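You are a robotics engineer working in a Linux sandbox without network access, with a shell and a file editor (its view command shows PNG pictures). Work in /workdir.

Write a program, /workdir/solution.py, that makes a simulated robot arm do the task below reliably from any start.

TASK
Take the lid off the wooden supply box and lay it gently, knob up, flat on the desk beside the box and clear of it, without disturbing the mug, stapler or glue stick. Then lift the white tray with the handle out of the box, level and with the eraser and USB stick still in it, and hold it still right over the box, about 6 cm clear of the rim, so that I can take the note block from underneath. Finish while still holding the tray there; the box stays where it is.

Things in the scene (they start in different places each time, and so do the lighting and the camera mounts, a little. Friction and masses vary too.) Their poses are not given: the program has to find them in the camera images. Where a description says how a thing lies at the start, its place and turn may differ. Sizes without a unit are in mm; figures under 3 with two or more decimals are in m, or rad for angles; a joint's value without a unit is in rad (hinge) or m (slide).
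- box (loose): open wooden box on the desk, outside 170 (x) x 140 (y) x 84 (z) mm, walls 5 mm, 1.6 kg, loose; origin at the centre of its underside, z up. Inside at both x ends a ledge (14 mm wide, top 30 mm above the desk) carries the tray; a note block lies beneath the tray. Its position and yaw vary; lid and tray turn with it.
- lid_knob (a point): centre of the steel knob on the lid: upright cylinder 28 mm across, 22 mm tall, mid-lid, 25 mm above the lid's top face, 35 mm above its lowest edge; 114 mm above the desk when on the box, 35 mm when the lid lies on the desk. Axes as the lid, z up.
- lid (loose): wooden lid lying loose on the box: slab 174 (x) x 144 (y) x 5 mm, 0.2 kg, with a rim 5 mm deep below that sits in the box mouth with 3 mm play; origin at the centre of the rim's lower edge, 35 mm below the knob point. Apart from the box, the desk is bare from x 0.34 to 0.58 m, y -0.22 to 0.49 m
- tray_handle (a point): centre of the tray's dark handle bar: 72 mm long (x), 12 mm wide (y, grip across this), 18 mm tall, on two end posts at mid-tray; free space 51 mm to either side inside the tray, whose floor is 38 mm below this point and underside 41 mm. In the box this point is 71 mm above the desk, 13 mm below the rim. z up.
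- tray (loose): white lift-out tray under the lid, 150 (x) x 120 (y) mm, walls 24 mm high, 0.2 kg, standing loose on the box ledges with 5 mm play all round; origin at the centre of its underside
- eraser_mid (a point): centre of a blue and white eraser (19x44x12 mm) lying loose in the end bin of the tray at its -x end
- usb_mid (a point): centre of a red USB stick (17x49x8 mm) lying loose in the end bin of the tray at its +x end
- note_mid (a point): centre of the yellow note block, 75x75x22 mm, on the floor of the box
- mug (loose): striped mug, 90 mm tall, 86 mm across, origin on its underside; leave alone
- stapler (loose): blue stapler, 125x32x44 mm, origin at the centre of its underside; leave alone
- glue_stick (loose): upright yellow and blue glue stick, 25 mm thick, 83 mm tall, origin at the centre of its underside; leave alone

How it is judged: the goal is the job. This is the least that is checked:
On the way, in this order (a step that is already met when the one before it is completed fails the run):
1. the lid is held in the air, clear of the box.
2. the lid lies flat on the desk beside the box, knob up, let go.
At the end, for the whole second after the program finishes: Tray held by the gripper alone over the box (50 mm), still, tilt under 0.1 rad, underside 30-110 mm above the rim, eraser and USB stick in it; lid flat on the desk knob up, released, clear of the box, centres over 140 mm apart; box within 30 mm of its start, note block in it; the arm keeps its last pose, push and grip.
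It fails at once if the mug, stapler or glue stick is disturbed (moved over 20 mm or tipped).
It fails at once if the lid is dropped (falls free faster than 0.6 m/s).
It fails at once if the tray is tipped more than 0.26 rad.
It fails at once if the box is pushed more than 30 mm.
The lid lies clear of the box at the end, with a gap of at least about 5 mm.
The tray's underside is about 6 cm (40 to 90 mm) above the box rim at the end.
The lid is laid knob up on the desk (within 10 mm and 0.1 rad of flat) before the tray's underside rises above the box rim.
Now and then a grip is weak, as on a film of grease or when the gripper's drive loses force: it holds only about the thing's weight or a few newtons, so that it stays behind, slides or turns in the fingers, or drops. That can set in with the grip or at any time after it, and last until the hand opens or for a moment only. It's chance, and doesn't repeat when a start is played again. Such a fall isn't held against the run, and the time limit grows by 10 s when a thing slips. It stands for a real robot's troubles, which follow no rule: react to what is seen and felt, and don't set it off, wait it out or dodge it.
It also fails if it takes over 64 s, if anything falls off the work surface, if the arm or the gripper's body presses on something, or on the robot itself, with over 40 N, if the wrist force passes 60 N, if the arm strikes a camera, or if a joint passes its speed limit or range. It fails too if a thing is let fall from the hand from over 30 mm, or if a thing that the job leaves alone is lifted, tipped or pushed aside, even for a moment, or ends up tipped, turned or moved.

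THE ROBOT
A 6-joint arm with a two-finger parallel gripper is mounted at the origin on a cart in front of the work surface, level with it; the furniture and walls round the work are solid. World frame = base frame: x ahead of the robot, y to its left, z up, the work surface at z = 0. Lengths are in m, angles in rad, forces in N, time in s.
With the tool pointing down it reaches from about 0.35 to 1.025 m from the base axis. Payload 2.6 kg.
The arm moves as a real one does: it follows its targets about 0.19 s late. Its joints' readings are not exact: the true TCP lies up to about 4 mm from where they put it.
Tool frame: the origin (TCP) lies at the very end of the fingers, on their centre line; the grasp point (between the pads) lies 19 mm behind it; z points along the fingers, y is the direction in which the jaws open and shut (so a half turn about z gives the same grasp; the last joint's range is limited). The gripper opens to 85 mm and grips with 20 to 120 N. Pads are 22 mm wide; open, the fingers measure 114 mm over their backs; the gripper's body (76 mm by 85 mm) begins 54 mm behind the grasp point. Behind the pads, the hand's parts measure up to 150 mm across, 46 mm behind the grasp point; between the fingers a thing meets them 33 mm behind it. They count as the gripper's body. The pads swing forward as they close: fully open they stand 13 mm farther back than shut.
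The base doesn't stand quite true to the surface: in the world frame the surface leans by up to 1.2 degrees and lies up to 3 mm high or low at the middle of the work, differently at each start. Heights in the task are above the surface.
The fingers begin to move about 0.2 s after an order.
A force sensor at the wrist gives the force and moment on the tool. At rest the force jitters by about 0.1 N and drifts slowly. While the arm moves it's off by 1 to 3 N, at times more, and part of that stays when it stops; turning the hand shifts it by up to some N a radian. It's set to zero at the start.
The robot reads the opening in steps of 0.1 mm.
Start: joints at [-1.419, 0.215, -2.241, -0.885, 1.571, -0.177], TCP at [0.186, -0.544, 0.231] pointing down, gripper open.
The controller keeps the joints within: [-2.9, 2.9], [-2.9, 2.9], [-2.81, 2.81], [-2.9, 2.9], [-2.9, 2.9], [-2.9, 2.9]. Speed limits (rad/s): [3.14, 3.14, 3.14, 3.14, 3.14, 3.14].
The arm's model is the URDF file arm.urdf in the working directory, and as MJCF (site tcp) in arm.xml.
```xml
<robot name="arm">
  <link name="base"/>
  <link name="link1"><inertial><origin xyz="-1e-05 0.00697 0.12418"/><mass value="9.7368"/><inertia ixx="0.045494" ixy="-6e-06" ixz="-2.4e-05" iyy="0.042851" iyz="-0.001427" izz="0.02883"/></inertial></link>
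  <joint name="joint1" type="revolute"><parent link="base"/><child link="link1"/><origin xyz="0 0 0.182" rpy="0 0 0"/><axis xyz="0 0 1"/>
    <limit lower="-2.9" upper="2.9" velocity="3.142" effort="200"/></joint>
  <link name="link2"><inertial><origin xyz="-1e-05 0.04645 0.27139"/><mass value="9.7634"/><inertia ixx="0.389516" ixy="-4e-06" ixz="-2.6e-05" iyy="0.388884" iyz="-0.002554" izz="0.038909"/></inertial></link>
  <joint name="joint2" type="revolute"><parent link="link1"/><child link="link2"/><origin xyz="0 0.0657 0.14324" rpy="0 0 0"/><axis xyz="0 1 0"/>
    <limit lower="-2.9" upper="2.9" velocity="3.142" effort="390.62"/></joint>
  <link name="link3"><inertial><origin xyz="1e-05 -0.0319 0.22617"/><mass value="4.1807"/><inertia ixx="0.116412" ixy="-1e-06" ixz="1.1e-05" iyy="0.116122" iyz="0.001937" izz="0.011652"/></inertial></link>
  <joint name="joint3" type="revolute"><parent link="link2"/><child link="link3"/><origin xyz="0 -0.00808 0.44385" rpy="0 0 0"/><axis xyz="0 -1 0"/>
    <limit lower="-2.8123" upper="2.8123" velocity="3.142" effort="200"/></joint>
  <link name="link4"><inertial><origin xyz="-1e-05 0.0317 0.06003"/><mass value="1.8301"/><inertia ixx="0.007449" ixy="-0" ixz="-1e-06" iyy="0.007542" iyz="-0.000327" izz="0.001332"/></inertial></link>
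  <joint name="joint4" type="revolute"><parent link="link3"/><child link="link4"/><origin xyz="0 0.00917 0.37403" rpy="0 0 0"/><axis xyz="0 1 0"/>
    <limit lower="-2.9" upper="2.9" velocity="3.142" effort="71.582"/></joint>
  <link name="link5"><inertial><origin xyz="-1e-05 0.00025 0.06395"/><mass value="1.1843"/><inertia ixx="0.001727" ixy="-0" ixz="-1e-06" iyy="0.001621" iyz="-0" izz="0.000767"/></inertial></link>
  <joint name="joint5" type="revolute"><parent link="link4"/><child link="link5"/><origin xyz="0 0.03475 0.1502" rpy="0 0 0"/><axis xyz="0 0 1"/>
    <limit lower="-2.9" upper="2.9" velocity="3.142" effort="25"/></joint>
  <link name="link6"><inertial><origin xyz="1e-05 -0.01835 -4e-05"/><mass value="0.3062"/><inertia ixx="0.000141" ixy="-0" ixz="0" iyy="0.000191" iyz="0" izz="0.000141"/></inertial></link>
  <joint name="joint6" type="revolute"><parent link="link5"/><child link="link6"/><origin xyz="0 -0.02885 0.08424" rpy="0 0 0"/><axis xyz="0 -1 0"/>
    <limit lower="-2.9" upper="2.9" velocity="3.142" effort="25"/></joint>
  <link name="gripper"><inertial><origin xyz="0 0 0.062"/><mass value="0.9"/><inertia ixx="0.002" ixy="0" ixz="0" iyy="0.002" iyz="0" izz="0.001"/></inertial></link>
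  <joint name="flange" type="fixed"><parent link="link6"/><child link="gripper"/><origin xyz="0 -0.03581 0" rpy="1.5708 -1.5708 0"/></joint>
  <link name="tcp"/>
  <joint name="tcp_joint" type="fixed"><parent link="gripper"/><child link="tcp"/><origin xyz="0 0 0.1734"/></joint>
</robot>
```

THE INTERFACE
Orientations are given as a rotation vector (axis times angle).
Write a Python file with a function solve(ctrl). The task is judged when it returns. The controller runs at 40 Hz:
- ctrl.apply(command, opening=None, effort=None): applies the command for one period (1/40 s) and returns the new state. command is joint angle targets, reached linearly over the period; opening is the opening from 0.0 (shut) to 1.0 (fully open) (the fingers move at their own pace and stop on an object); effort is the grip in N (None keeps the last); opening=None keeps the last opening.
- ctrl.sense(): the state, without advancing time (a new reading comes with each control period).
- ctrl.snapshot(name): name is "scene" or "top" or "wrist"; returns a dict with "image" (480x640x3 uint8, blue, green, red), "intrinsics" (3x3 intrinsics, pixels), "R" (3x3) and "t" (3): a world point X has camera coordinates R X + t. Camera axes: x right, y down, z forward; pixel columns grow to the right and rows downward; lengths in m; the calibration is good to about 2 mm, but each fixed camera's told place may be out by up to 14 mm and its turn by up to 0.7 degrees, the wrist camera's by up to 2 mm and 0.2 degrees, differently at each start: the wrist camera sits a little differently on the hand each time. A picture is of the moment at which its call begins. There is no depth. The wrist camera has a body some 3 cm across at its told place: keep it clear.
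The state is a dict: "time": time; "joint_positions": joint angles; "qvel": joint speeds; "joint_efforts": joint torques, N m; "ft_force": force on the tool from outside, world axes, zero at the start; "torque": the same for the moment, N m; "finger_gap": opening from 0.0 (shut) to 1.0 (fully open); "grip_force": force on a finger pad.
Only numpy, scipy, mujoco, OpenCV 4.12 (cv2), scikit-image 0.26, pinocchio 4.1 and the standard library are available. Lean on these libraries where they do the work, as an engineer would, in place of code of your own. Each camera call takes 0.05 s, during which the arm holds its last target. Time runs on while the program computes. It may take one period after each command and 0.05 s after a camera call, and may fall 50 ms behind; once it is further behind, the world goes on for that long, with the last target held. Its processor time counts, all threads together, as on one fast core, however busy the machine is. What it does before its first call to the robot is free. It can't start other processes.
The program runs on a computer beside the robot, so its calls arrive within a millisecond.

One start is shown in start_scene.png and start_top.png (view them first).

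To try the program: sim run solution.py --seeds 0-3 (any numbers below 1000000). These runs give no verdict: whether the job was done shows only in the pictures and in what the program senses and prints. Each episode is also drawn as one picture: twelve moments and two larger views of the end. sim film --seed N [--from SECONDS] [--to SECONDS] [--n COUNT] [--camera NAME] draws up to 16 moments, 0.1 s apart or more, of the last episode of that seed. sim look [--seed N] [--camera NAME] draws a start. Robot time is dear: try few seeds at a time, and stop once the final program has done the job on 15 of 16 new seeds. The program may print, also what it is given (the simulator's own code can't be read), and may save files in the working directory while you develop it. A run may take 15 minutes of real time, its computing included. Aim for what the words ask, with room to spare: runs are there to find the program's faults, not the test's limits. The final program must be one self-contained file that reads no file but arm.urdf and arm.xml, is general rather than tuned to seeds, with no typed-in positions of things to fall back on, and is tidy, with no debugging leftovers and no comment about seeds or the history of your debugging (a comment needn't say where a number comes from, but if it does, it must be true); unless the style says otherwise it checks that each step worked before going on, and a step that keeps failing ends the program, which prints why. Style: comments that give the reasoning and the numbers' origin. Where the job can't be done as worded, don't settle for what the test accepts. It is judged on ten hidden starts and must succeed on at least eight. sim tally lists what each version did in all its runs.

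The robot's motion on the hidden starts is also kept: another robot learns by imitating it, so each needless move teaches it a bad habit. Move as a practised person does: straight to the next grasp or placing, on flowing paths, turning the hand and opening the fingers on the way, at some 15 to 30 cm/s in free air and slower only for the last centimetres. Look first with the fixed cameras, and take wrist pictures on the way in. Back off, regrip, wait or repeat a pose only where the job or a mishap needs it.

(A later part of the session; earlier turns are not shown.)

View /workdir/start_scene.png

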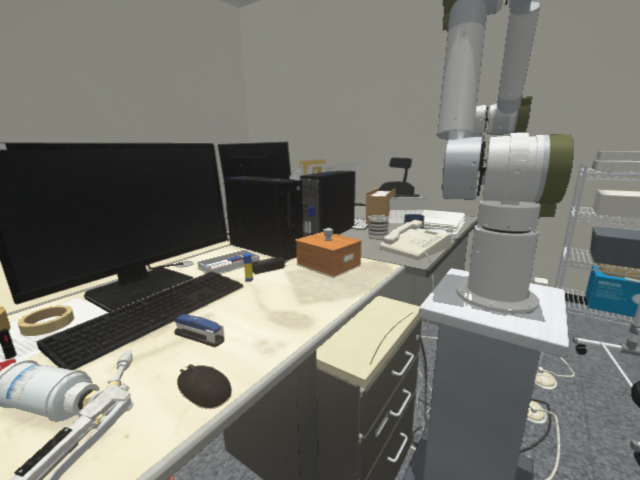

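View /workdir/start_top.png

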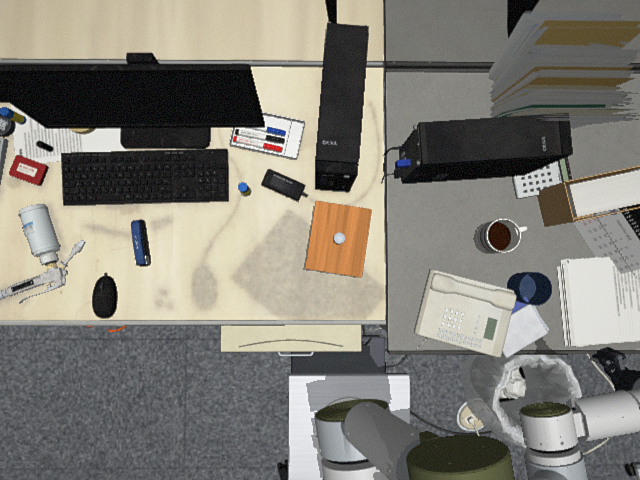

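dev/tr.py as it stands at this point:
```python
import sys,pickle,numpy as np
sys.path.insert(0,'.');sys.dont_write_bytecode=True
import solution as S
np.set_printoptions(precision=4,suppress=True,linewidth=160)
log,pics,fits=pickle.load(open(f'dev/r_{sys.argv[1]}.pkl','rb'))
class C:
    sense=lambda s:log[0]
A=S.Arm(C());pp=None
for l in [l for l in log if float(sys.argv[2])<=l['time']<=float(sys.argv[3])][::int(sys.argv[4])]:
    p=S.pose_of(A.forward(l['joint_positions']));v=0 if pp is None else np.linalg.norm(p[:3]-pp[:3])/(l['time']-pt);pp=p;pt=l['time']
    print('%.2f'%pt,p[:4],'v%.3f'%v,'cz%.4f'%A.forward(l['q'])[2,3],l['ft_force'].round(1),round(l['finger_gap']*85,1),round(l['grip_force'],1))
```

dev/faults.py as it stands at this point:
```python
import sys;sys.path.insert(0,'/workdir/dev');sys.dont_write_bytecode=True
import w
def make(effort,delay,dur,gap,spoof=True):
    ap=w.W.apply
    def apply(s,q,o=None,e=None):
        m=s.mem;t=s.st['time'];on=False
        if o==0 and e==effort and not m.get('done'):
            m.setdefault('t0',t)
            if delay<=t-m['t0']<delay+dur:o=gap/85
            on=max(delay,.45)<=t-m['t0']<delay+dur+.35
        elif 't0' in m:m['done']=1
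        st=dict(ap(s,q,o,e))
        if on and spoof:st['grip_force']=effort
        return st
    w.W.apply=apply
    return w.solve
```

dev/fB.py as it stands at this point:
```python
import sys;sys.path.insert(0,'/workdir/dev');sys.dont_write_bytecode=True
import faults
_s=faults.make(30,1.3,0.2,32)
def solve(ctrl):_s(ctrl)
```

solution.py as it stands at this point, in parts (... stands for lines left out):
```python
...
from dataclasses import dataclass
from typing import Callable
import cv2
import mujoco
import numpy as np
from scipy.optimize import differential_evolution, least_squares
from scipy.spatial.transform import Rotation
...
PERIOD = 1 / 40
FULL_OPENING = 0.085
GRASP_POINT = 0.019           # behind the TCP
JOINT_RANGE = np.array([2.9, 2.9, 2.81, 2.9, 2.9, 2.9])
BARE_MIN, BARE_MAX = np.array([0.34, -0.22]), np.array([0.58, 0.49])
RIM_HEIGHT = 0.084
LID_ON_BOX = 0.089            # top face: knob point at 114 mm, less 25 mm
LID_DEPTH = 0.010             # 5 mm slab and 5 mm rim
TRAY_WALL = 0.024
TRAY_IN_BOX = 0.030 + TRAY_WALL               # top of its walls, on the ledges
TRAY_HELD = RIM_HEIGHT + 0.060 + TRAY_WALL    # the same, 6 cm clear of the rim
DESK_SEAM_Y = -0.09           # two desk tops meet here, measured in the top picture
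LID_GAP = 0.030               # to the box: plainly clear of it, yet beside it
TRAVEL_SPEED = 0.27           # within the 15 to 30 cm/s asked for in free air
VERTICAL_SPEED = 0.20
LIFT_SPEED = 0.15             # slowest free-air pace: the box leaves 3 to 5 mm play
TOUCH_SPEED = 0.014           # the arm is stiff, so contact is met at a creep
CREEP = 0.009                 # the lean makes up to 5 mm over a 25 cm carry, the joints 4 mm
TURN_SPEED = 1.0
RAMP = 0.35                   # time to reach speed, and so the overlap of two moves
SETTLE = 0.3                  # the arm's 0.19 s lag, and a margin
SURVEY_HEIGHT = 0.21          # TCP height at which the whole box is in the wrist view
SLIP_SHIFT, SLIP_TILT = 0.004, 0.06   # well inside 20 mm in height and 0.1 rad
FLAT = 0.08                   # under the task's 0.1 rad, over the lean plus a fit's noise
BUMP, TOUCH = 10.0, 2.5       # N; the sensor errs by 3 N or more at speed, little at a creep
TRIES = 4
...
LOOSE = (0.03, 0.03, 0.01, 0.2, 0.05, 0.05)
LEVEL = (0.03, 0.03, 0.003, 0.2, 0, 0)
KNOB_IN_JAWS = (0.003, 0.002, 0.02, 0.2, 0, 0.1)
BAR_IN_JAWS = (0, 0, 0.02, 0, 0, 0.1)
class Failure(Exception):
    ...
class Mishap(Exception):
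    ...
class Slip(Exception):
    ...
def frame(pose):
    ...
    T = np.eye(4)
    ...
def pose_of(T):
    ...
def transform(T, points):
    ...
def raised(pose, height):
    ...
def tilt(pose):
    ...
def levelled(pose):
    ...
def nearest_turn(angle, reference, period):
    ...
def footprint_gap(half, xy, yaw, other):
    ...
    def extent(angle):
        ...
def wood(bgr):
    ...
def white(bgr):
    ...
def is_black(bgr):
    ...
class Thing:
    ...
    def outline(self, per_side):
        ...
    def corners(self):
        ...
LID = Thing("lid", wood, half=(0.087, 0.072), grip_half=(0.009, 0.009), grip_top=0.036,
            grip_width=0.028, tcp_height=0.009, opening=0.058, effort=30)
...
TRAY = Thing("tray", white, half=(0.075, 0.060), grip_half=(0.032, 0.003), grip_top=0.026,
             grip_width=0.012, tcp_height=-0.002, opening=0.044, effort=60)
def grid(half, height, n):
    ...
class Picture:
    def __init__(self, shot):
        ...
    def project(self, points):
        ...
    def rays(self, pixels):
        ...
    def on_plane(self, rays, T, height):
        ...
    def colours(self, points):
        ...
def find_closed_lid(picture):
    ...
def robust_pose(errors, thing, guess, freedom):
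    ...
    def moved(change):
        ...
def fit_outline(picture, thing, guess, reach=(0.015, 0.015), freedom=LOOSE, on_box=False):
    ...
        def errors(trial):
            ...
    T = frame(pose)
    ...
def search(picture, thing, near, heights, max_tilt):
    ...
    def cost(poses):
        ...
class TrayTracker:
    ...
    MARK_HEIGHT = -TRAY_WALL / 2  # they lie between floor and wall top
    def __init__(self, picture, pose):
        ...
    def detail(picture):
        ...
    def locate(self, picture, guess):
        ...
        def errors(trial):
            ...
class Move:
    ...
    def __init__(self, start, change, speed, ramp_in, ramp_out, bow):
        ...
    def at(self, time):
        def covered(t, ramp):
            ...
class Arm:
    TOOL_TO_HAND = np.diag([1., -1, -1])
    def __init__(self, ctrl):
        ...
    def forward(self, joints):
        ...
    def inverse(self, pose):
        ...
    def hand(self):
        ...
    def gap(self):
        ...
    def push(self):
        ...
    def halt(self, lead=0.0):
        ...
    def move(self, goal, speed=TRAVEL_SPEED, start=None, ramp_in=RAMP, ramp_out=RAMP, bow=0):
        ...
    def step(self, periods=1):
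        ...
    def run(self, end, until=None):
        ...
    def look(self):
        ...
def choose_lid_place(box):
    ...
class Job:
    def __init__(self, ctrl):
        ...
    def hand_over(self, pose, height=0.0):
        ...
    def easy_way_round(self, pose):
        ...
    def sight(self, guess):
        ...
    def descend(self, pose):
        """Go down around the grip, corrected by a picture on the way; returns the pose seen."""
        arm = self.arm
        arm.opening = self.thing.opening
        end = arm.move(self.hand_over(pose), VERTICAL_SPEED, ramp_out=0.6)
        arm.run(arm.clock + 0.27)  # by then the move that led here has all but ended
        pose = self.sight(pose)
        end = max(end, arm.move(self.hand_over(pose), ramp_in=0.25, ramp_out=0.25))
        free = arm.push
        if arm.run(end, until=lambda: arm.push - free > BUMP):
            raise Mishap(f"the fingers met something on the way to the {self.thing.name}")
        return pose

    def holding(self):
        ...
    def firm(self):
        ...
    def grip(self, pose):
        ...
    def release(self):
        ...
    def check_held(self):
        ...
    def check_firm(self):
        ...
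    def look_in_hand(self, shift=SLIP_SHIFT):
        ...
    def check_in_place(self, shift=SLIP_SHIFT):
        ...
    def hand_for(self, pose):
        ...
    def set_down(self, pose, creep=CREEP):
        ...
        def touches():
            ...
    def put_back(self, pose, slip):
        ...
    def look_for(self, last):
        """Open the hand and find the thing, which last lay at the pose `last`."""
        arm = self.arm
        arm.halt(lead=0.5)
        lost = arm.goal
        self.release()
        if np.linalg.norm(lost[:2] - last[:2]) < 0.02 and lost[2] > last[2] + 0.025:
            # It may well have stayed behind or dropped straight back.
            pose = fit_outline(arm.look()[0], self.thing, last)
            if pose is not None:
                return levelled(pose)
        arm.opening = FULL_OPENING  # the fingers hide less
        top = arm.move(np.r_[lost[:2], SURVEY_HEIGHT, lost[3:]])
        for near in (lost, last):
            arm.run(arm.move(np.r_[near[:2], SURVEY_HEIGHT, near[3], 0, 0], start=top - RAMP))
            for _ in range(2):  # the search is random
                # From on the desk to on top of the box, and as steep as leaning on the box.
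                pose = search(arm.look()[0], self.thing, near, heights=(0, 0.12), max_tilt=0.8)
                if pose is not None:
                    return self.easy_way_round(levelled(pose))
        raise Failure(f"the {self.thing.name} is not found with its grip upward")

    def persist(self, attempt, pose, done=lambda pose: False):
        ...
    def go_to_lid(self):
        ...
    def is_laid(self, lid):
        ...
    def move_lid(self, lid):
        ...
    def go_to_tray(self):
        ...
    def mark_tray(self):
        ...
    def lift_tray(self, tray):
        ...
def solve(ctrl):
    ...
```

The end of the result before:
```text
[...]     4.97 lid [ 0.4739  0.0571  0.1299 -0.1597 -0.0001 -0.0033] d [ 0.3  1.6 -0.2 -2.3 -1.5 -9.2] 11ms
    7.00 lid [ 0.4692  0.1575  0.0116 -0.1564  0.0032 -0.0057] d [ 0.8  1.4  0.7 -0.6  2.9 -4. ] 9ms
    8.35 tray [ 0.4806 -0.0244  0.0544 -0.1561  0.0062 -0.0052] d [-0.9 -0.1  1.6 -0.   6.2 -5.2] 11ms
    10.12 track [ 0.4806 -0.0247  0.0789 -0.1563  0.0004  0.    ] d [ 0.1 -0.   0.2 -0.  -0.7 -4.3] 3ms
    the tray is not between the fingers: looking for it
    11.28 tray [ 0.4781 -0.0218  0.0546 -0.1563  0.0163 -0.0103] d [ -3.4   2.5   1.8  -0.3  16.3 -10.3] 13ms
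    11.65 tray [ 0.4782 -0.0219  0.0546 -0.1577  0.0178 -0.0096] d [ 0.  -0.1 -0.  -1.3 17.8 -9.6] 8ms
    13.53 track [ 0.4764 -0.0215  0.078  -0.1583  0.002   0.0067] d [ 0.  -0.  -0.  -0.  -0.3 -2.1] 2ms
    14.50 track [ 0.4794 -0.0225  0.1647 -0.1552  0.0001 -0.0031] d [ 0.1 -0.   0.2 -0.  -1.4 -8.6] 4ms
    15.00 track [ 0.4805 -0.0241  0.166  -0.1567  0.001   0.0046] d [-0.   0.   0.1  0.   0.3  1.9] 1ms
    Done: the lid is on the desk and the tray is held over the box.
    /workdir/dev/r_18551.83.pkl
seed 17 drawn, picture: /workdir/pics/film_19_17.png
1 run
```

```bash
cd /workdir; python3 dev/tr.py 18551.83 0 10.5 4; python3 dev/tr.py 18501.60 0 21 1 | awk -F'[][]' '{split($4,a," "); if (a[1]^2+a[2]^2+a[3]^2>80) print}' | head -20
mk(){ printf "import sys;sys.path.insert(0,'/workdir/dev');sys.dont_write_bytecode=True\nimport faults\n_s=faults.make($2)\ndef solve(ctrl):_s(ctrl)\n" > dev/f$1.py; }
mk B 30,1.19,0.2,32; sim run dev/fB.py --seeds 18-19
```

View /workdir/pics/film_19_17.png

```text
0.07 [ 0.1856 -0.5431  0.2302 -1.2419] v0.000 cz0.2301 [-0.2 -0.  -0.1] 85.0 0.0
0.17 [ 0.1856 -0.543   0.2302 -1.2419] v0.000 cz0.2300 [-0.2  0.   0. ] 85.0 0.0
0.28 [ 0.1856 -0.5431  0.231  -1.2417] v0.008 cz0.2296 [-0.2 -0.6 -0.6] 82.7 0.0
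0.38 [ 0.1889 -0.5372  0.2316 -1.2284] v0.068 cz0.2288 [ 0.3 -1.3 -0. ] 69.4 0.0
0.47 [ 0.197  -0.5208  0.2297 -1.1976] v0.184 cz0.2279 [ 0.1 -0.9  0.1] 58.1 0.0
0.57 [ 0.2082 -0.5002  0.2291 -1.1563] v0.234 cz0.2270 [ 0.4 -0.3  0.4] 58.0 0.0
0.68 [ 0.2205 -0.4776  0.2286 -1.1105] v0.257 cz0.2261 [ 0.8 -0.1 -0.1] 58.0 0.0
0.78 [ 0.233  -0.4542  0.228  -1.0631] v0.266 cz0.2252 [ 0.7 -0.7 -0.3] 58.0 0.0
0.88 [ 0.2456 -0.4305  0.2272 -1.0151] v0.268 cz0.2243 [ 0.1 -0.  -0.2] 58.0 0.0
0.97 [ 0.2582 -0.4067  0.2265 -0.967 ] v0.269 cz0.2234 [ 0.1 -0.5 -0.3] 58.0 0.0
1.07 [ 0.2707 -0.3829  0.2257 -0.9188] v0.270 cz0.2224 [-0.4  0.3  0.6] 58.0 0.0
1.18 [ 0.2833 -0.3591  0.2249 -0.8707] v0.270 cz0.2215 [-0.3  0.3  0. ] 58.0 0.0
1.27 [ 0.2959 -0.3352  0.2241 -0.8207] v0.270 cz0.2206 [-0.3 -1.2  0.3] 58.0 0.0
1.38 [ 0.3085 -0.3114  0.2233 -0.7685] v0.270 cz0.2197 [-1.2 -0.5  0.3] 58.0 0.0
1.48 [ 0.3211 -0.2876  0.2224 -0.7208] v0.270 cz0.2188 [-1.  -0.5 -0.3] 58.0 0.0
1.57 [ 0.3337 -0.2637  0.2216 -0.6726] v0.270 cz0.2179 [-0.5 -0.3 -0.3] 58.0 0.0
1.68 [ 0.3463 -0.2399  0.2207 -0.6243] v0.270 cz0.2170 [-0.2 -0.3 -0. ] 58.0 0.0
1.77 [ 0.3589 -0.216   0.2198 -0.5761] v0.270 cz0.2161 [-0.7 -0.2 -0.4] 58.0 0.0
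1.88 [ 0.3715 -0.1923  0.2195 -0.528 ] v0.269 cz0.2152 [ 0.7 -1.2  0.1] 58.0 0.0
1.98 [ 0.3845 -0.1686  0.2206 -0.4795] v0.270 cz0.2143 [-0.5 -1.4  0.7] 58.0 0.0
2.08 [ 0.3949 -0.1432  0.2179 -0.4313] v0.275 cz0.2134 [-1.3 -0.9  0.1] 58.0 0.0
2.17 [ 0.4068 -0.1191  0.2165 -0.3831] v0.269 cz0.2125 [-0.6 -0.7  0.7] 58.0 0.0
2.33 [ 0.4261 -0.0829  0.2154 -0.3094] v0.274 cz0.2111 [ 0.1  0.6 -0.5] 58.0 0.0
2.42 [ 0.438  -0.0601  0.2145 -0.2631] v0.257 cz0.2090 [-0.3  0.7  0.2] 58.0 0.0
2.52 [ 0.4498 -0.039   0.2134 -0.2192] v0.242 cz0.2002 [ 0.5 -0.2  1.1] 58.0 0.0
2.62 [ 0.4605 -0.0254  0.2094 -0.186 ] v0.178 cz0.1782 [-1.2  0.3  1.5] 58.0 0.0
2.77 [ 0.4724 -0.0207  0.19   -0.167 ] v0.155 cz0.1528 [-1.6 -0.7  0.4] 58.0 0.0
2.88 [ 0.4808 -0.0227  0.174  -0.1607] v0.182 cz0.1337 [-0.1 -1.8  0.9] 58.0 0.0
2.98 [ 0.4833 -0.0233  0.1542 -0.1575] v0.200 cz0.1177 [-0.3 -0.7  0.1] 58.0 0.0
3.08 [ 0.4841 -0.0234  0.1356 -0.1558] v0.186 cz0.1062 [-0.5 -0.  -0.2] 58.0 0.0
3.17 [ 0.4846 -0.0235  0.1207 -0.1548] v0.150 cz0.0996 [-0.9  0.3 -0.2] 58.0 0.0
3.27 [ 0.4848 -0.0236  0.1102 -0.1543] v0.105 cz0.0972 [-0.6 -0.5 -1.1] 58.0 0.0
3.38 [ 0.4848 -0.0236  0.1043 -0.1538] v0.059 cz0.0969 [-0.9 -0.8 -0.2] 58.0 0.0
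3.48 [ 0.4838 -0.0233  0.1009 -0.1534] v0.036 cz0.0969 [-0.7 -0.6 -0.2] 58.0 0.0
3.58 [ 0.4831 -0.0231  0.0993 -0.1532] v0.017 cz0.0969 [-0.6 -0.6  0.1] 58.0 0.0
3.67 [ 0.4826 -0.0235  0.0984 -0.1541] v0.011 cz0.0969 [-0.6 -0.5  0.3] 44.9 0.0
3.77 [ 0.4822 -0.0239  0.0978 -0.1548] v0.008 cz0.0969 [-0.2  0.8  1.3] 29.9 1.7
3.88 [ 0.4825 -0.0242  0.098  -0.1555] v0.005 cz0.0969 [-1.9 -0.2  5.2] 26.7 30.3
3.98 [ 0.4825 -0.0242  0.098  -0.1556] v0.000 cz0.0992 [-2.6  0.6  7. ] 26.7 30.4
4.08 [ 0.4825 -0.0242  0.098  -0.1557] v0.000 cz0.1078 [-0.9  0.7  4.9] 26.7 30.3
4.17 [ 0.4794 -0.0239  0.0991 -0.1565] v0.034 cz0.1211 [-1.6 -0.6 -4.2] 26.7 29.7
4.28 [ 0.4788 -0.0237  0.109  -0.1565] v0.098 cz0.1333 [-0.8 -0.9 -1.9] 26.7 29.8
4.42 [ 0.4775 -0.0232  0.1259 -0.1561] v0.114 cz0.1416 [-1.1 -0.9 -1.1] 26.7 29.8
4.53 [ 0.4779 -0.0212  0.1339 -0.1564] v0.082 cz0.1421 [-0.9 -2.4 -1.9] 26.7 29.8
4.62 [ 0.478  -0.0091  0.138  -0.1594] v0.127 cz0.1422 [-0.4 -1.8 -1.3] 26.7 29.8
4.72 [ 0.478   0.0111  0.14   -0.1583] v0.204 cz0.1424 [ 0.6 -0.9 -2.4] 26.7 29.8
4.83 [ 0.4768  0.0357  0.1406 -0.1573] v0.246 cz0.1426 [-0.6 -1.5 -2.1] 26.7 29.8
4.97 [ 0.4724  0.076   0.1402 -0.1566] v0.270 cz0.1428 [-0.5  0.1 -2.8] 26.7 29.8
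5.08 [ 0.4714  0.1014  0.1418 -0.1561] v0.254 cz0.1416 [ 0.6 -1.5 -2.2] 26.7 29.8
5.17 [ 0.4707  0.1258  0.1435 -0.1543] v0.245 cz0.1339 [-0.7 -0.5 -0.4] 26.7 29.8
5.28 [ 0.4681  0.1425  0.1386 -0.1529] v0.177 cz0.1178 [-1.8  1.  -1.9] 26.7 29.8
5.38 [ 0.4686  0.1508  0.129  -0.1529] v0.127 cz0.0980 [-1.1  0.2 -1.1] 26.7 29.8
5.47 [ 0.4703  0.1539  0.1133 -0.1538] v0.160 cz0.0780 [-0.5  0.  -0.9] 26.7 29.8
5.58 [ 0.4714  0.1549  0.0945 -0.1546] v0.189 cz0.0587 [-1.1 -0.3 -1.1] 26.7 29.8
5.67 [ 0.4705  0.155   0.0744 -0.1552] v0.202 cz0.0429 [-1.2 -0.6 -2.5] 26.7 29.8
5.78 [ 0.4678  0.1547  0.0552 -0.1555] v0.194 cz0.0329 [-1.7 -0.3 -3.4] 26.7 29.8
5.88 [ 0.4672  0.1546  0.041  -0.1557] v0.142 cz0.0285 [-0.8 -0.8 -2.5] 26.7 29.8
5.97 [ 0.467   0.1547  0.0324 -0.1557] v0.087 cz0.0266 [-0.5 -0.4 -2.3] 26.7 29.8
6.08 [ 0.468   0.155   0.0288 -0.1561] v0.038 cz0.0252 [-0.9 -0.4 -2.2] 26.7 29.8
6.17 [ 0.4687  0.1556  0.027  -0.1557] v0.020 cz0.0238 [-0.7 -0.5 -2.2] 26.7 29.8
6.28 [ 0.469   0.1559  0.0255 -0.1553] v0.016 cz0.0224 [-0.8 -0.8 -1.9] 26.7 29.8
6.38 [ 0.469   0.1561  0.0239 -0.1551] v0.016 cz0.0210 [-0.7 -0.3 -2.1] 26.7 29.8
6.47 [ 0.469   0.156   0.0223 -0.1551] v0.016 cz0.0196 [-0.4 -0.7 -1.9] 26.7 29.8
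6.58 [ 0.4697  0.1561  0.0217 -0.155 ] v0.009 cz0.0218 [-3.4 -1.2  8.1] 26.7 30.6
6.67 [ 0.47    0.1561  0.0217 -0.1549] v0.002 cz0.0221 [-3.5 -1.2  8.7] 26.7 30.6
6.78 [ 0.47    0.1561  0.0217 -0.1549] v0.000 cz0.0225 [-3.6 -1.4  8.9] 26.7 30.7
6.88 [ 0.4696  0.1561  0.0211 -0.155 ] v0.007 cz0.0225 [-0.5 -0.6  0.2] 32.6 0.0
7.03 [ 0.4693  0.156   0.0211 -0.1551] v0.002 cz0.0225 [-1.2 -1.  -0.6] 54.7 0.0
7.12 [ 0.4695  0.1561  0.0217 -0.155 ] v0.006 cz0.0258 [-0.8 -0.7  0. ] 58.0 0.0
7.22 [ 0.4697  0.156   0.0232 -0.1551] v0.016 cz0.0393 [-1.1 -0.8 -0.5] 55.6 0.0
7.33 [ 0.4701  0.1559  0.0308 -0.1553] v0.076 cz0.0630 [-0.7  0.1 -1.3] 44.2 0.0
7.42 [ 0.4699  0.156   0.0471 -0.1553] v0.163 cz0.0899 [-0.8 -0.  -1. ] 44.0 0.0
7.53 [ 0.4705  0.156   0.0709 -0.1555] v0.238 cz0.1138 [-0.9  0.7 -0.7] 44.0 0.0
7.62 [ 0.4719  0.1495  0.0966 -0.1531] v0.266 cz0.1274 [-0.7  1.   1. ] 44.0 0.0
7.72 [ 0.474   0.1336  0.1174 -0.1519] v0.263 cz0.1309 [-1.3 -0.5  0.6] 44.0 0.0
7.83 [ 0.4757  0.1107  0.1286 -0.1524] v0.255 cz0.1309 [-0.3 -0.   0.1] 44.0 0.0
7.92 [ 0.4768  0.0849  0.132  -0.1534] v0.261 cz0.1309 [-0.7  0.4  0.1] 44.0 0.0
8.03 [ 0.4783  0.0582  0.1327 -0.1541] v0.267 cz0.1307 [-0.2 -1.2 -0.1] 44.0 0.0
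8.12 [ 0.4801  0.0315  0.1328 -0.1548] v0.268 cz0.1274 [ 0.  -1.   0.2] 44.0 0.0
8.22 [ 0.481   0.0076  0.1324 -0.156 ] v0.240 cz0.1172 [-1.  -2.   0.6] 44.0 0.0
8.38 [ 0.4834 -0.0146  0.1224 -0.1571] v0.163 cz0.0930 [ 0.2 -1.9  0.3] 44.0 0.0
8.47 [ 0.4848 -0.02    0.1099 -0.1566] v0.137 cz0.0776 [-0.6 -0.6  1. ] 44.0 0.0
8.57 [ 0.4843 -0.0218  0.0937 -0.1564] v0.163 cz0.0654 [-1.1 -0.9 -0.3] 44.0 0.0
8.68 [ 0.4838 -0.0223  0.0791 -0.1561] v0.146 cz0.0576 [-0.5 -0.7 -0.7] 44.0 0.0
8.78 [ 0.4827 -0.0223  0.0678 -0.1558] v0.114 cz0.0537 [-1.1 -0.5 -0.2] 44.0 0.0
8.88 [ 0.4819 -0.0222  0.0606 -0.1549] v0.072 cz0.0525 [-0.8 -0.1  0. ] 44.0 0.0
8.97 [ 0.4814 -0.0228  0.0565 -0.1548] v0.042 cz0.0524 [-1.1 -0.7 -0.2] 44.0 0.0
9.07 [ 0.4811 -0.0235  0.0545 -0.1553] v0.021 cz0.0524 [-0.6 -1.   0.2] 44.0 0.0
9.18 [ 0.4809 -0.024   0.0537 -0.1558] v0.010 cz0.0524 [-0.7 -0.5  0. ] 38.1 0.0
9.28 [ 0.4807 -0.0244  0.0532 -0.1562] v0.006 cz0.0524 [-0.9 -0.3  0.3] 23.3 0.0
9.38 [ 0.4809 -0.0246  0.0532 -0.1564] v0.003 cz0.0524 [-1.   0.2  2.7] 10.8 62.4
9.53 [ 0.4809 -0.0246  0.0531 -0.1563] v0.001 cz0.0524 [-2.4 -0.5  6.5] 10.8 63.3
9.62 [ 0.4809 -0.0246  0.0531 -0.1563] v0.000 cz0.0534 [-2.8 -0.4  6.2] 10.8 63.3
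9.72 [ 0.4809 -0.0246  0.0531 -0.1563] v0.000 cz0.0593 [-2.9 -0.4  6.2] 10.8 63.3
9.82 [ 0.48   -0.0247  0.0537 -0.1567] v0.011 cz0.0713 [-0.7 -1.5 -3. ] 10.8 61.9
9.93 [ 0.48   -0.0246  0.0612 -0.1565] v0.076 cz0.0862 [-0.2 -0.6 -2.8] 10.8 61.9
10.03 [ 0.4807 -0.0247  0.0739 -0.1565] v0.127 cz0.1012 [-1.9 -0.4 -2.1] 10.8 61.9
10.18 [ 0.4812 -0.0247  0.0963 -0.1562] v0.149 cz0.1237 [-0.7 -0.4 -1.3] 10.8 61.9
10.28 [ 0.4787 -0.0242  0.1093 -0.1565] v0.132 cz0.1385 [-1.  -0.5 -3.1] 10.8 61.9
10.38 [ 0.4778 -0.024   0.1238 -0.1566] v0.146 cz0.1512 [-1.2 -2.  -2. ] 10.8 61.9
10.47 [ 0.4783 -0.024   0.1381 -0.1564] v0.143 cz0.1598 [-0.7 -0.8 -2.5] 10.8 61.9
4.55 [ 0.4343  0.2131  0.0963 -1.0737] v0.031 cz0.0956 [-14.1  -4.6  14.5] 26.8 31.4
4.58 [ 0.4341  0.213   0.0964 -1.0735] v0.007 cz0.0956 [-10.5  -3.8   7.2] 26.8 29.8
4.60 [ 0.4342  0.213   0.0963 -1.0735] v0.004 cz0.0956 [-12.8  -4.1  16. ] 26.8 30.4
4.62 [ 0.4342  0.213   0.0963 -1.0738] v0.002 cz0.0956 [-11.1  -2.7  12.7] 26.8 30.1
4.65 [ 0.4342  0.213   0.0963 -1.0737] v0.001 cz0.0957 [-10.8  -2.9  10.1] 26.8 29.9
4.67 [ 0.4342  0.213   0.0963 -1.0735] v0.001 cz0.0961 [-10.8  -3.6  12.3] 26.8 30.1
4.70 [ 0.4342  0.213   0.0963 -1.0736] v0.001 cz0.0968 [-11.1  -3.3  11.7] 26.8 30.0
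4.72 [ 0.4342  0.213   0.0963 -1.0737] v0.000 cz0.0979 [-10.8  -2.8  11.3] 26.8 29.9
4.75 [ 0.4342  0.213   0.0963 -1.0736] v0.001 cz0.0994 [-11.   -3.1  12.1] 26.8 30.1
4.78 [ 0.4342  0.213   0.0963 -1.0736] v0.001 cz0.1013 [-10.6  -3.3  11.1] 26.8 30.0
4.80 [ 0.4342  0.213   0.0963 -1.0737] v0.000 cz0.1037 [-10.7  -2.9  11.3] 26.8 30.0
4.83 [ 0.4341  0.213   0.0963 -1.0737] v0.001 cz0.1065 [-9.4 -2.2  9.6] 26.8 29.8
14.11 [ 0.4455 -0.0043  0.0133 -0.0261] v0.011 cz0.0134 [-4.3  0.3  8.8] 26.8 30.9
14.13 [ 0.4457 -0.0043  0.0133 -0.0261] v0.007 cz0.0134 [-5.1  0.8 12.8] 26.8 31.2
14.16 [ 0.4457 -0.0043  0.0133 -0.0261] v0.001 cz0.0134 [-4.4  0.6 10.5] 26.8 31.1
14.21 [ 0.4457 -0.0043  0.0133 -0.026 ] v0.001 cz0.0137 [-4.4  0.1  8.8] 26.8 31.0
14.23 [ 0.4457 -0.0043  0.0133 -0.0261] v0.000 cz0.0140 [-4.2  0.4  9.8] 26.8 31.0
14.26 [ 0.4457 -0.0043  0.0133 -0.0261] v0.000 cz0.0141 [-4.1  0.6  8.6] 26.8 30.9
14.28 [ 0.4457 -0.0043  0.0133 -0.0261] v0.000 cz0.0141 [-4.1  0.4  8.7] 26.8 30.9
14.31 [ 0.4457 -0.0043  0.0133 -0.0261] v0.000 cz0.0141 [-4.3  0.1  9.3] 26.8 31.0
seed 18: ran (20.44 s, 0.92 s of it while the program computed)
  peaks (forces smoothed over 0.04 s; joint_speed as a share of its limit): {'wrist_N': 7.21, 'joint_speed': 0.23}
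  printed:
    2.95 lid [0.5072 0.1454 0.0903 1.5562 0.     0.    ] d [ -4.4 -10.2   1.3  23.1   0.    0. ] 18ms
    3.33 lid [ 0.509   0.1437  0.0901  1.552   0.0023 -0.0123] d [  1.7  -1.7  -0.2  -4.2   2.3 -12.3] 11ms
    5.03 lid [ 0.506   0.1423  0.1078  1.548  -0.0086  0.01  ] d [ 0.7 -0.4  0.7 -3.4 -6.6  0.1] 10ms
    the lid is not between the fingers: looking for it
    7.35 lid None d None 16ms
    7.73 lid None d None 8ms
    9.08 lid [ 0.5067  0.2166  0.0959  1.5415 -0.0101 -0.0107] d [ -0.    0.4   0.7  -1.7 -15.9  -5.2] 8ms
    10.14 lid [ 0.5072  0.2177  0.0952  1.5383  0.009  -0.0246] d [  0.5   1.   -0.6  -3.2   9.  -24.6] 11ms
    11.74 lid [0.505  0.2163 0.1105 1.5378 0.0015 0.0087] d [ 0.9 -0.5  0.3 -0.5  3.5 -0.1] 6ms
    12.17 lid [ 0.5033  0.2596  0.1363  1.5405 -0.0009 -0.0012] d [ 0.9 -0.4  0.5 -0.9 -1.3  0. ] 9ms
    14.37 lid [ 0.493   0.3563  0.0122  1.5499  0.0011 -0.0272] d [  0.6  -0.    1.6  -1.7   0.1 -26. ] 12ms
    15.87 tray [ 0.5104  0.1409  0.0574  1.5455 -0.0055 -0.0188] d [  1.4  -2.8   2.3  -6.4  -5.5 -18.8] 11ms
    17.67 track [ 0.5111  0.1408  0.0854  1.5461 -0.0032  0.0029] d [-0.  -0.  -0.4 -0.  -2.9  0.1] 0ms
    18.62 track [ 0.5085  0.143   0.1674  1.5512 -0.0013  0.003 ] d [-0.  -0.  -0.1 -0.  -0.9  0. ] 3ms
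    19.14 track [ 0.5089  0.1436  0.1684  1.5523 -0.0025  0.0014] d [-0.  -0.   0.  -0.  -2.2  0. ] 3ms
    Done: the lid is on the desk and the tray is held over the box.
    /workdir/dev/r_18587.03.pkl
seed 19: ran (20.2 s, 0.95 s of it while the program computed)
  peaks (forces smoothed over 0.04 s; joint_speed as a share of its limit): {'wrist_N': 6.11, 'joint_speed': 0.3}
  printed:
    2.98 lid [0.4304 0.1751 0.0844 1.3895 0.     0.    ] d [-11.8 -11.4  -4.6  27.2   0.    0. ] 17ms
    3.35 lid [ 0.4325  0.1712  0.0862  1.3816  0.0114 -0.0136] d [  2.1  -3.9   1.8  -7.9  11.4 -13.6] 15ms
    5.05 lid [0.4272 0.1697 0.1041 1.3733 0.0034 0.0116] d [-1.  -0.4  1.2 -7.7  5.3 -1. ] 11ms
    the lid is not between the fingers: looking for it
    7.35 lid None d None 12ms
    7.73 lid None d None 12ms
    9.03 lid [ 0.446   0.2356  0.092   1.3693  0.0635 -0.0183] d [ 0.1 -0.1  0.8  3.  14.4 -0.5] 8ms
    10.12 lid [ 0.4472  0.2377  0.0908  1.3679  0.0643 -0.0197] d [  1.2   2.1  -1.2  -1.4  64.3 -19.7] 12ms
    11.72 lid [ 0.4425  0.2358  0.1072  1.3694  0.0531 -0.0013] d [ -1.1  -0.7   1.4   1.4  55.8 -11.5] 9ms
    12.15 lid [ 0.4549  0.2784  0.1337  1.3718  0.0502 -0.0118] d [-1.1 -0.8  1.7  0.4 49.1 -9.9] 8ms
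    14.18 lid [ 0.4746  0.3706  0.0108  1.3854  0.0076 -0.0187] d [ -1.6  -1.9   1.7   3.6   7.2 -17.8] 11ms
    15.62 tray [ 0.432   0.1699  0.0548  1.3778 -0.0209 -0.0148] d [ -0.5  -1.4   3.6  -3.8 -20.9 -14.8] 10ms
    17.43 track [0.4308 0.1693 0.0822 1.3781 0.001  0.0075] d [ 0.   0.   0.2  0.   2.3 -0.5] 3ms
    18.38 track [ 0.4317  0.1696  0.163   1.3795 -0.0003  0.0049] d [ 0.   0.  -0.1  0.   0.6 -0.1] 2ms
    18.90 track [ 0.4324  0.1708  0.1646  1.3822 -0.0033  0.0029] d [-0.  -0.   0.2 -0.  -2.9  0.6] 2ms
    Done: the lid is on the desk and the tray is held over the box.
    /workdir/dev/r_18587.86.pkl
seed 18 drawn, picture: /workdir/pics/film_21_18.png
seed 19 drawn, picture: /workdir/pics/film_21_19.png
2 run
```

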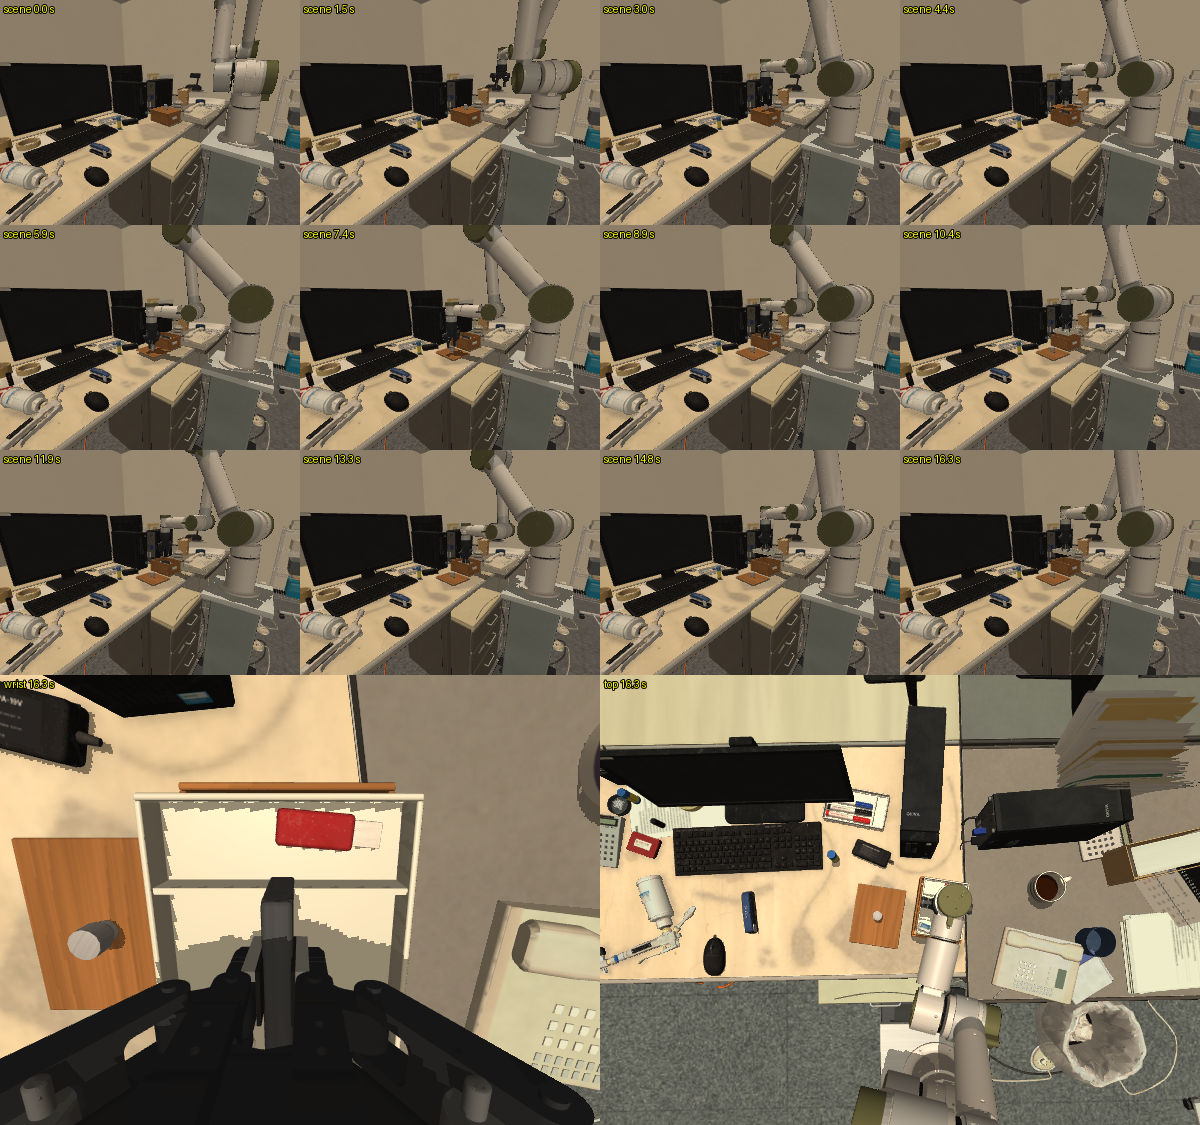

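```bash
cd /workdir; cat > dev/col.py <<'E'
import sys,pickle,numpy as np,glob
sys.path.insert(0,'.');sys.dont_write_bytecode=True
import solution as S
np.set_printoptions(precision=2,suppress=True,linewidth=160)
for f in sorted(glob.glob('dev/r_*.pkl')):
    log,pics,fits=pickle.load(open(f,'rb'))
    def col(j,r,pts):return S.Picture(pics[j]).colours(S.transform(S.frame(r),pts)[None])[0]+1e-3
    j,n,g,r=fits[1];w=col(j,r,.8*S.grid(S.LID.half,0,10));p,nn=S.LID.outline(20);d=col(j,r,p+.01*nn);d=d[d[:,2]>60]
    j,n,g,r=[x for x in fits if x[1]=='tray' and x[3] is not None][0];p,nn=S.TRAY.outline(20);t=col(j,r,p-.003*nn);t=t[t[:,2]>45];o=col(j,r,p+.003*nn);o=o[o[:,0]>35]
    print(f[6:14],'wood G/R',np.percentile(w[:,1]/w[:,2],[50,80]),'desk G/R',np.percentile(d[:,1]/d[:,2],[15,50]),'tray B/R',np.percentile(t[:,0]/t[:,2],[10,50]),'B',np.percentile(t[:,0],[10]),'ledge B/R',np.percentile(o[:,0]/o[:,2],[30,60]) if len(o) else '')
E
python3 dev/col.py
python3 - <<'E'
s=open('solution.py').read()
def rep(a,b):
    global s
    assert s.count(a)==1,a
    s=s.replace(a,b)
rep('''        if arm.run(end, until=lambda: arm.push - free > BUMP):
            raise Mishap(f"the fingers met something on the way to the {self.thing.name}")
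''','''        if arm.run(end - 0.05, until=lambda: arm.push - free > BUMP):
            raise Mishap(f"the fingers met something on the way to the {self.thing.name}")
        # Motion blur can leave that picture some 3 mm out, which is all of the lid's play.
        # One taken nearly at rest trims the grasp before the fingers have closed.
        close = fit_outline(arm.look()[0], self.thing, pose, (0.006, 0.006), SAME_TILT)
        if close is not None:
            pose = close
            arm.move(self.hand_over(pose), ramp_in=0.08, ramp_out=0.08)
''')
rep("corrected by a picture on the way","corrected by pictures on the way")
s=s.replace('LEVEL = ','SAME_TILT = ').replace(', LEVEL,',', SAME_TILT,')
rep('''            arm.run(arm.move(np.r_[near[:2], SURVEY_HEIGHT, near[3], 0, 0], start=top - RAMP))
''','''            # With the camera, not the fingers, over the spot.
            xy = near[:2] - 0.067 * np.array([np.cos(near[3]), np.sin(near[3])])
            arm.run(arm.move(np.r_[xy, SURVEY_HEIGHT, near[3], 0, 0], start=top - RAMP))
''')
rep("            # With the camera, not the fingers, over the spot.","            # Put the camera, 67 mm along the hand's x, over the spot.")
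open('solution.py','w').write(s)
E
```

```text
17401.38 wood G/R [0.62 0.63] desk G/R [0.94 0.94] tray B/R [0.94 0.94] B [87.65] ledge B/R 
17403.23 wood G/R [0.63 0.63] desk G/R [0.92 0.93] tray B/R [0.89 0.9 ] B [81.53] ledge B/R [0.36 0.36]
17408.66 wood G/R [0.57 0.58] desk G/R [0.87 0.89] tray B/R [0.81 0.82] B [81.16] ledge B/R [0.51 0.52]
17781.94 wood G/R [0.62 0.63] desk G/R [0.92 0.93] tray B/R [0.89 0.96] B [86.88] ledge B/R [0.42 0.42]
17783.44 wood G/R [0.64 0.65] desk G/R [0.94 0.95] tray B/R [0.93 0.95] B [97.05] ledge B/R [0.5 0.5]
17784.59 wood G/R [0.61 0.62] desk G/R [0.91 0.93] tray B/R [0.84 0.92] B [112.03] ledge B/R [0.47 0.48]
17789.11 wood G/R [0.65 0.65] desk G/R [0.93 0.94] tray B/R [0.88 0.9 ] B [89.67] ledge B/R [0.6  0.61]
18079.64 wood G/R [0.58 0.59] desk G/R [0.89 0.99] tray B/R [0.76 0.82] B [83.47] ledge B/R [0.41 0.41]
18107.87 wood G/R [0.64 0.65] desk G/R [0.92 0.93] tray B/R [0.89 0.92] B [88.15] ledge B/R [0.63 0.65]
18138.09 wood G/R [0.62 0.63] desk G/R [0.91 0.92] tray B/R [0.88 0.89] B [107.07] ledge B/R [0.34 0.35]
18163.56 wood G/R [0.63 0.64] desk G/R [0.95 0.95] tray B/R [0.96 0.97] B [114.28] ledge B/R [1.03 1.03]
18463.05 wood G/R [0.64 0.65] desk G/R [0.94 0.94] tray B/R [0.9  0.91] B [98.42] ledge B/R [0.51 0.53]
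18497.04 wood G/R [0.63 0.64] desk G/R [0.9  0.91] tray B/R [0.85 0.86] B [85.52] ledge B/R [0.52 0.53]
18501.60 wood G/R [0.62 0.63] desk G/R [0.92 0.93] tray B/R [0.89 0.94] B [81.55] ledge B/R [0.53 0.54]
18528.18 wood G/R [0.61 0.62] desk G/R [0.92 0.93] tray B/R [0.86 0.92] B [78.26] ledge B/R [0.55 0.6 ]
18551.83 wood G/R [0.62 0.62] desk G/R [0.89 0.9 ] tray B/R [0.79 0.8 ] B [93.75] ledge B/R [0.44 0.45]
18587.03 wood G/R [0.62 0.63] desk G/R [0.91 0.92] tray B/R [0.85 0.86] B [77.73] ledge B/R [0.49 0.5 ]
18587.86 wood G/R [0.63 0.64] desk G/R [0.92 0.93] tray B/R [0.91 0.92] B [85.16] ledge B/R [0.39 0.45]
```

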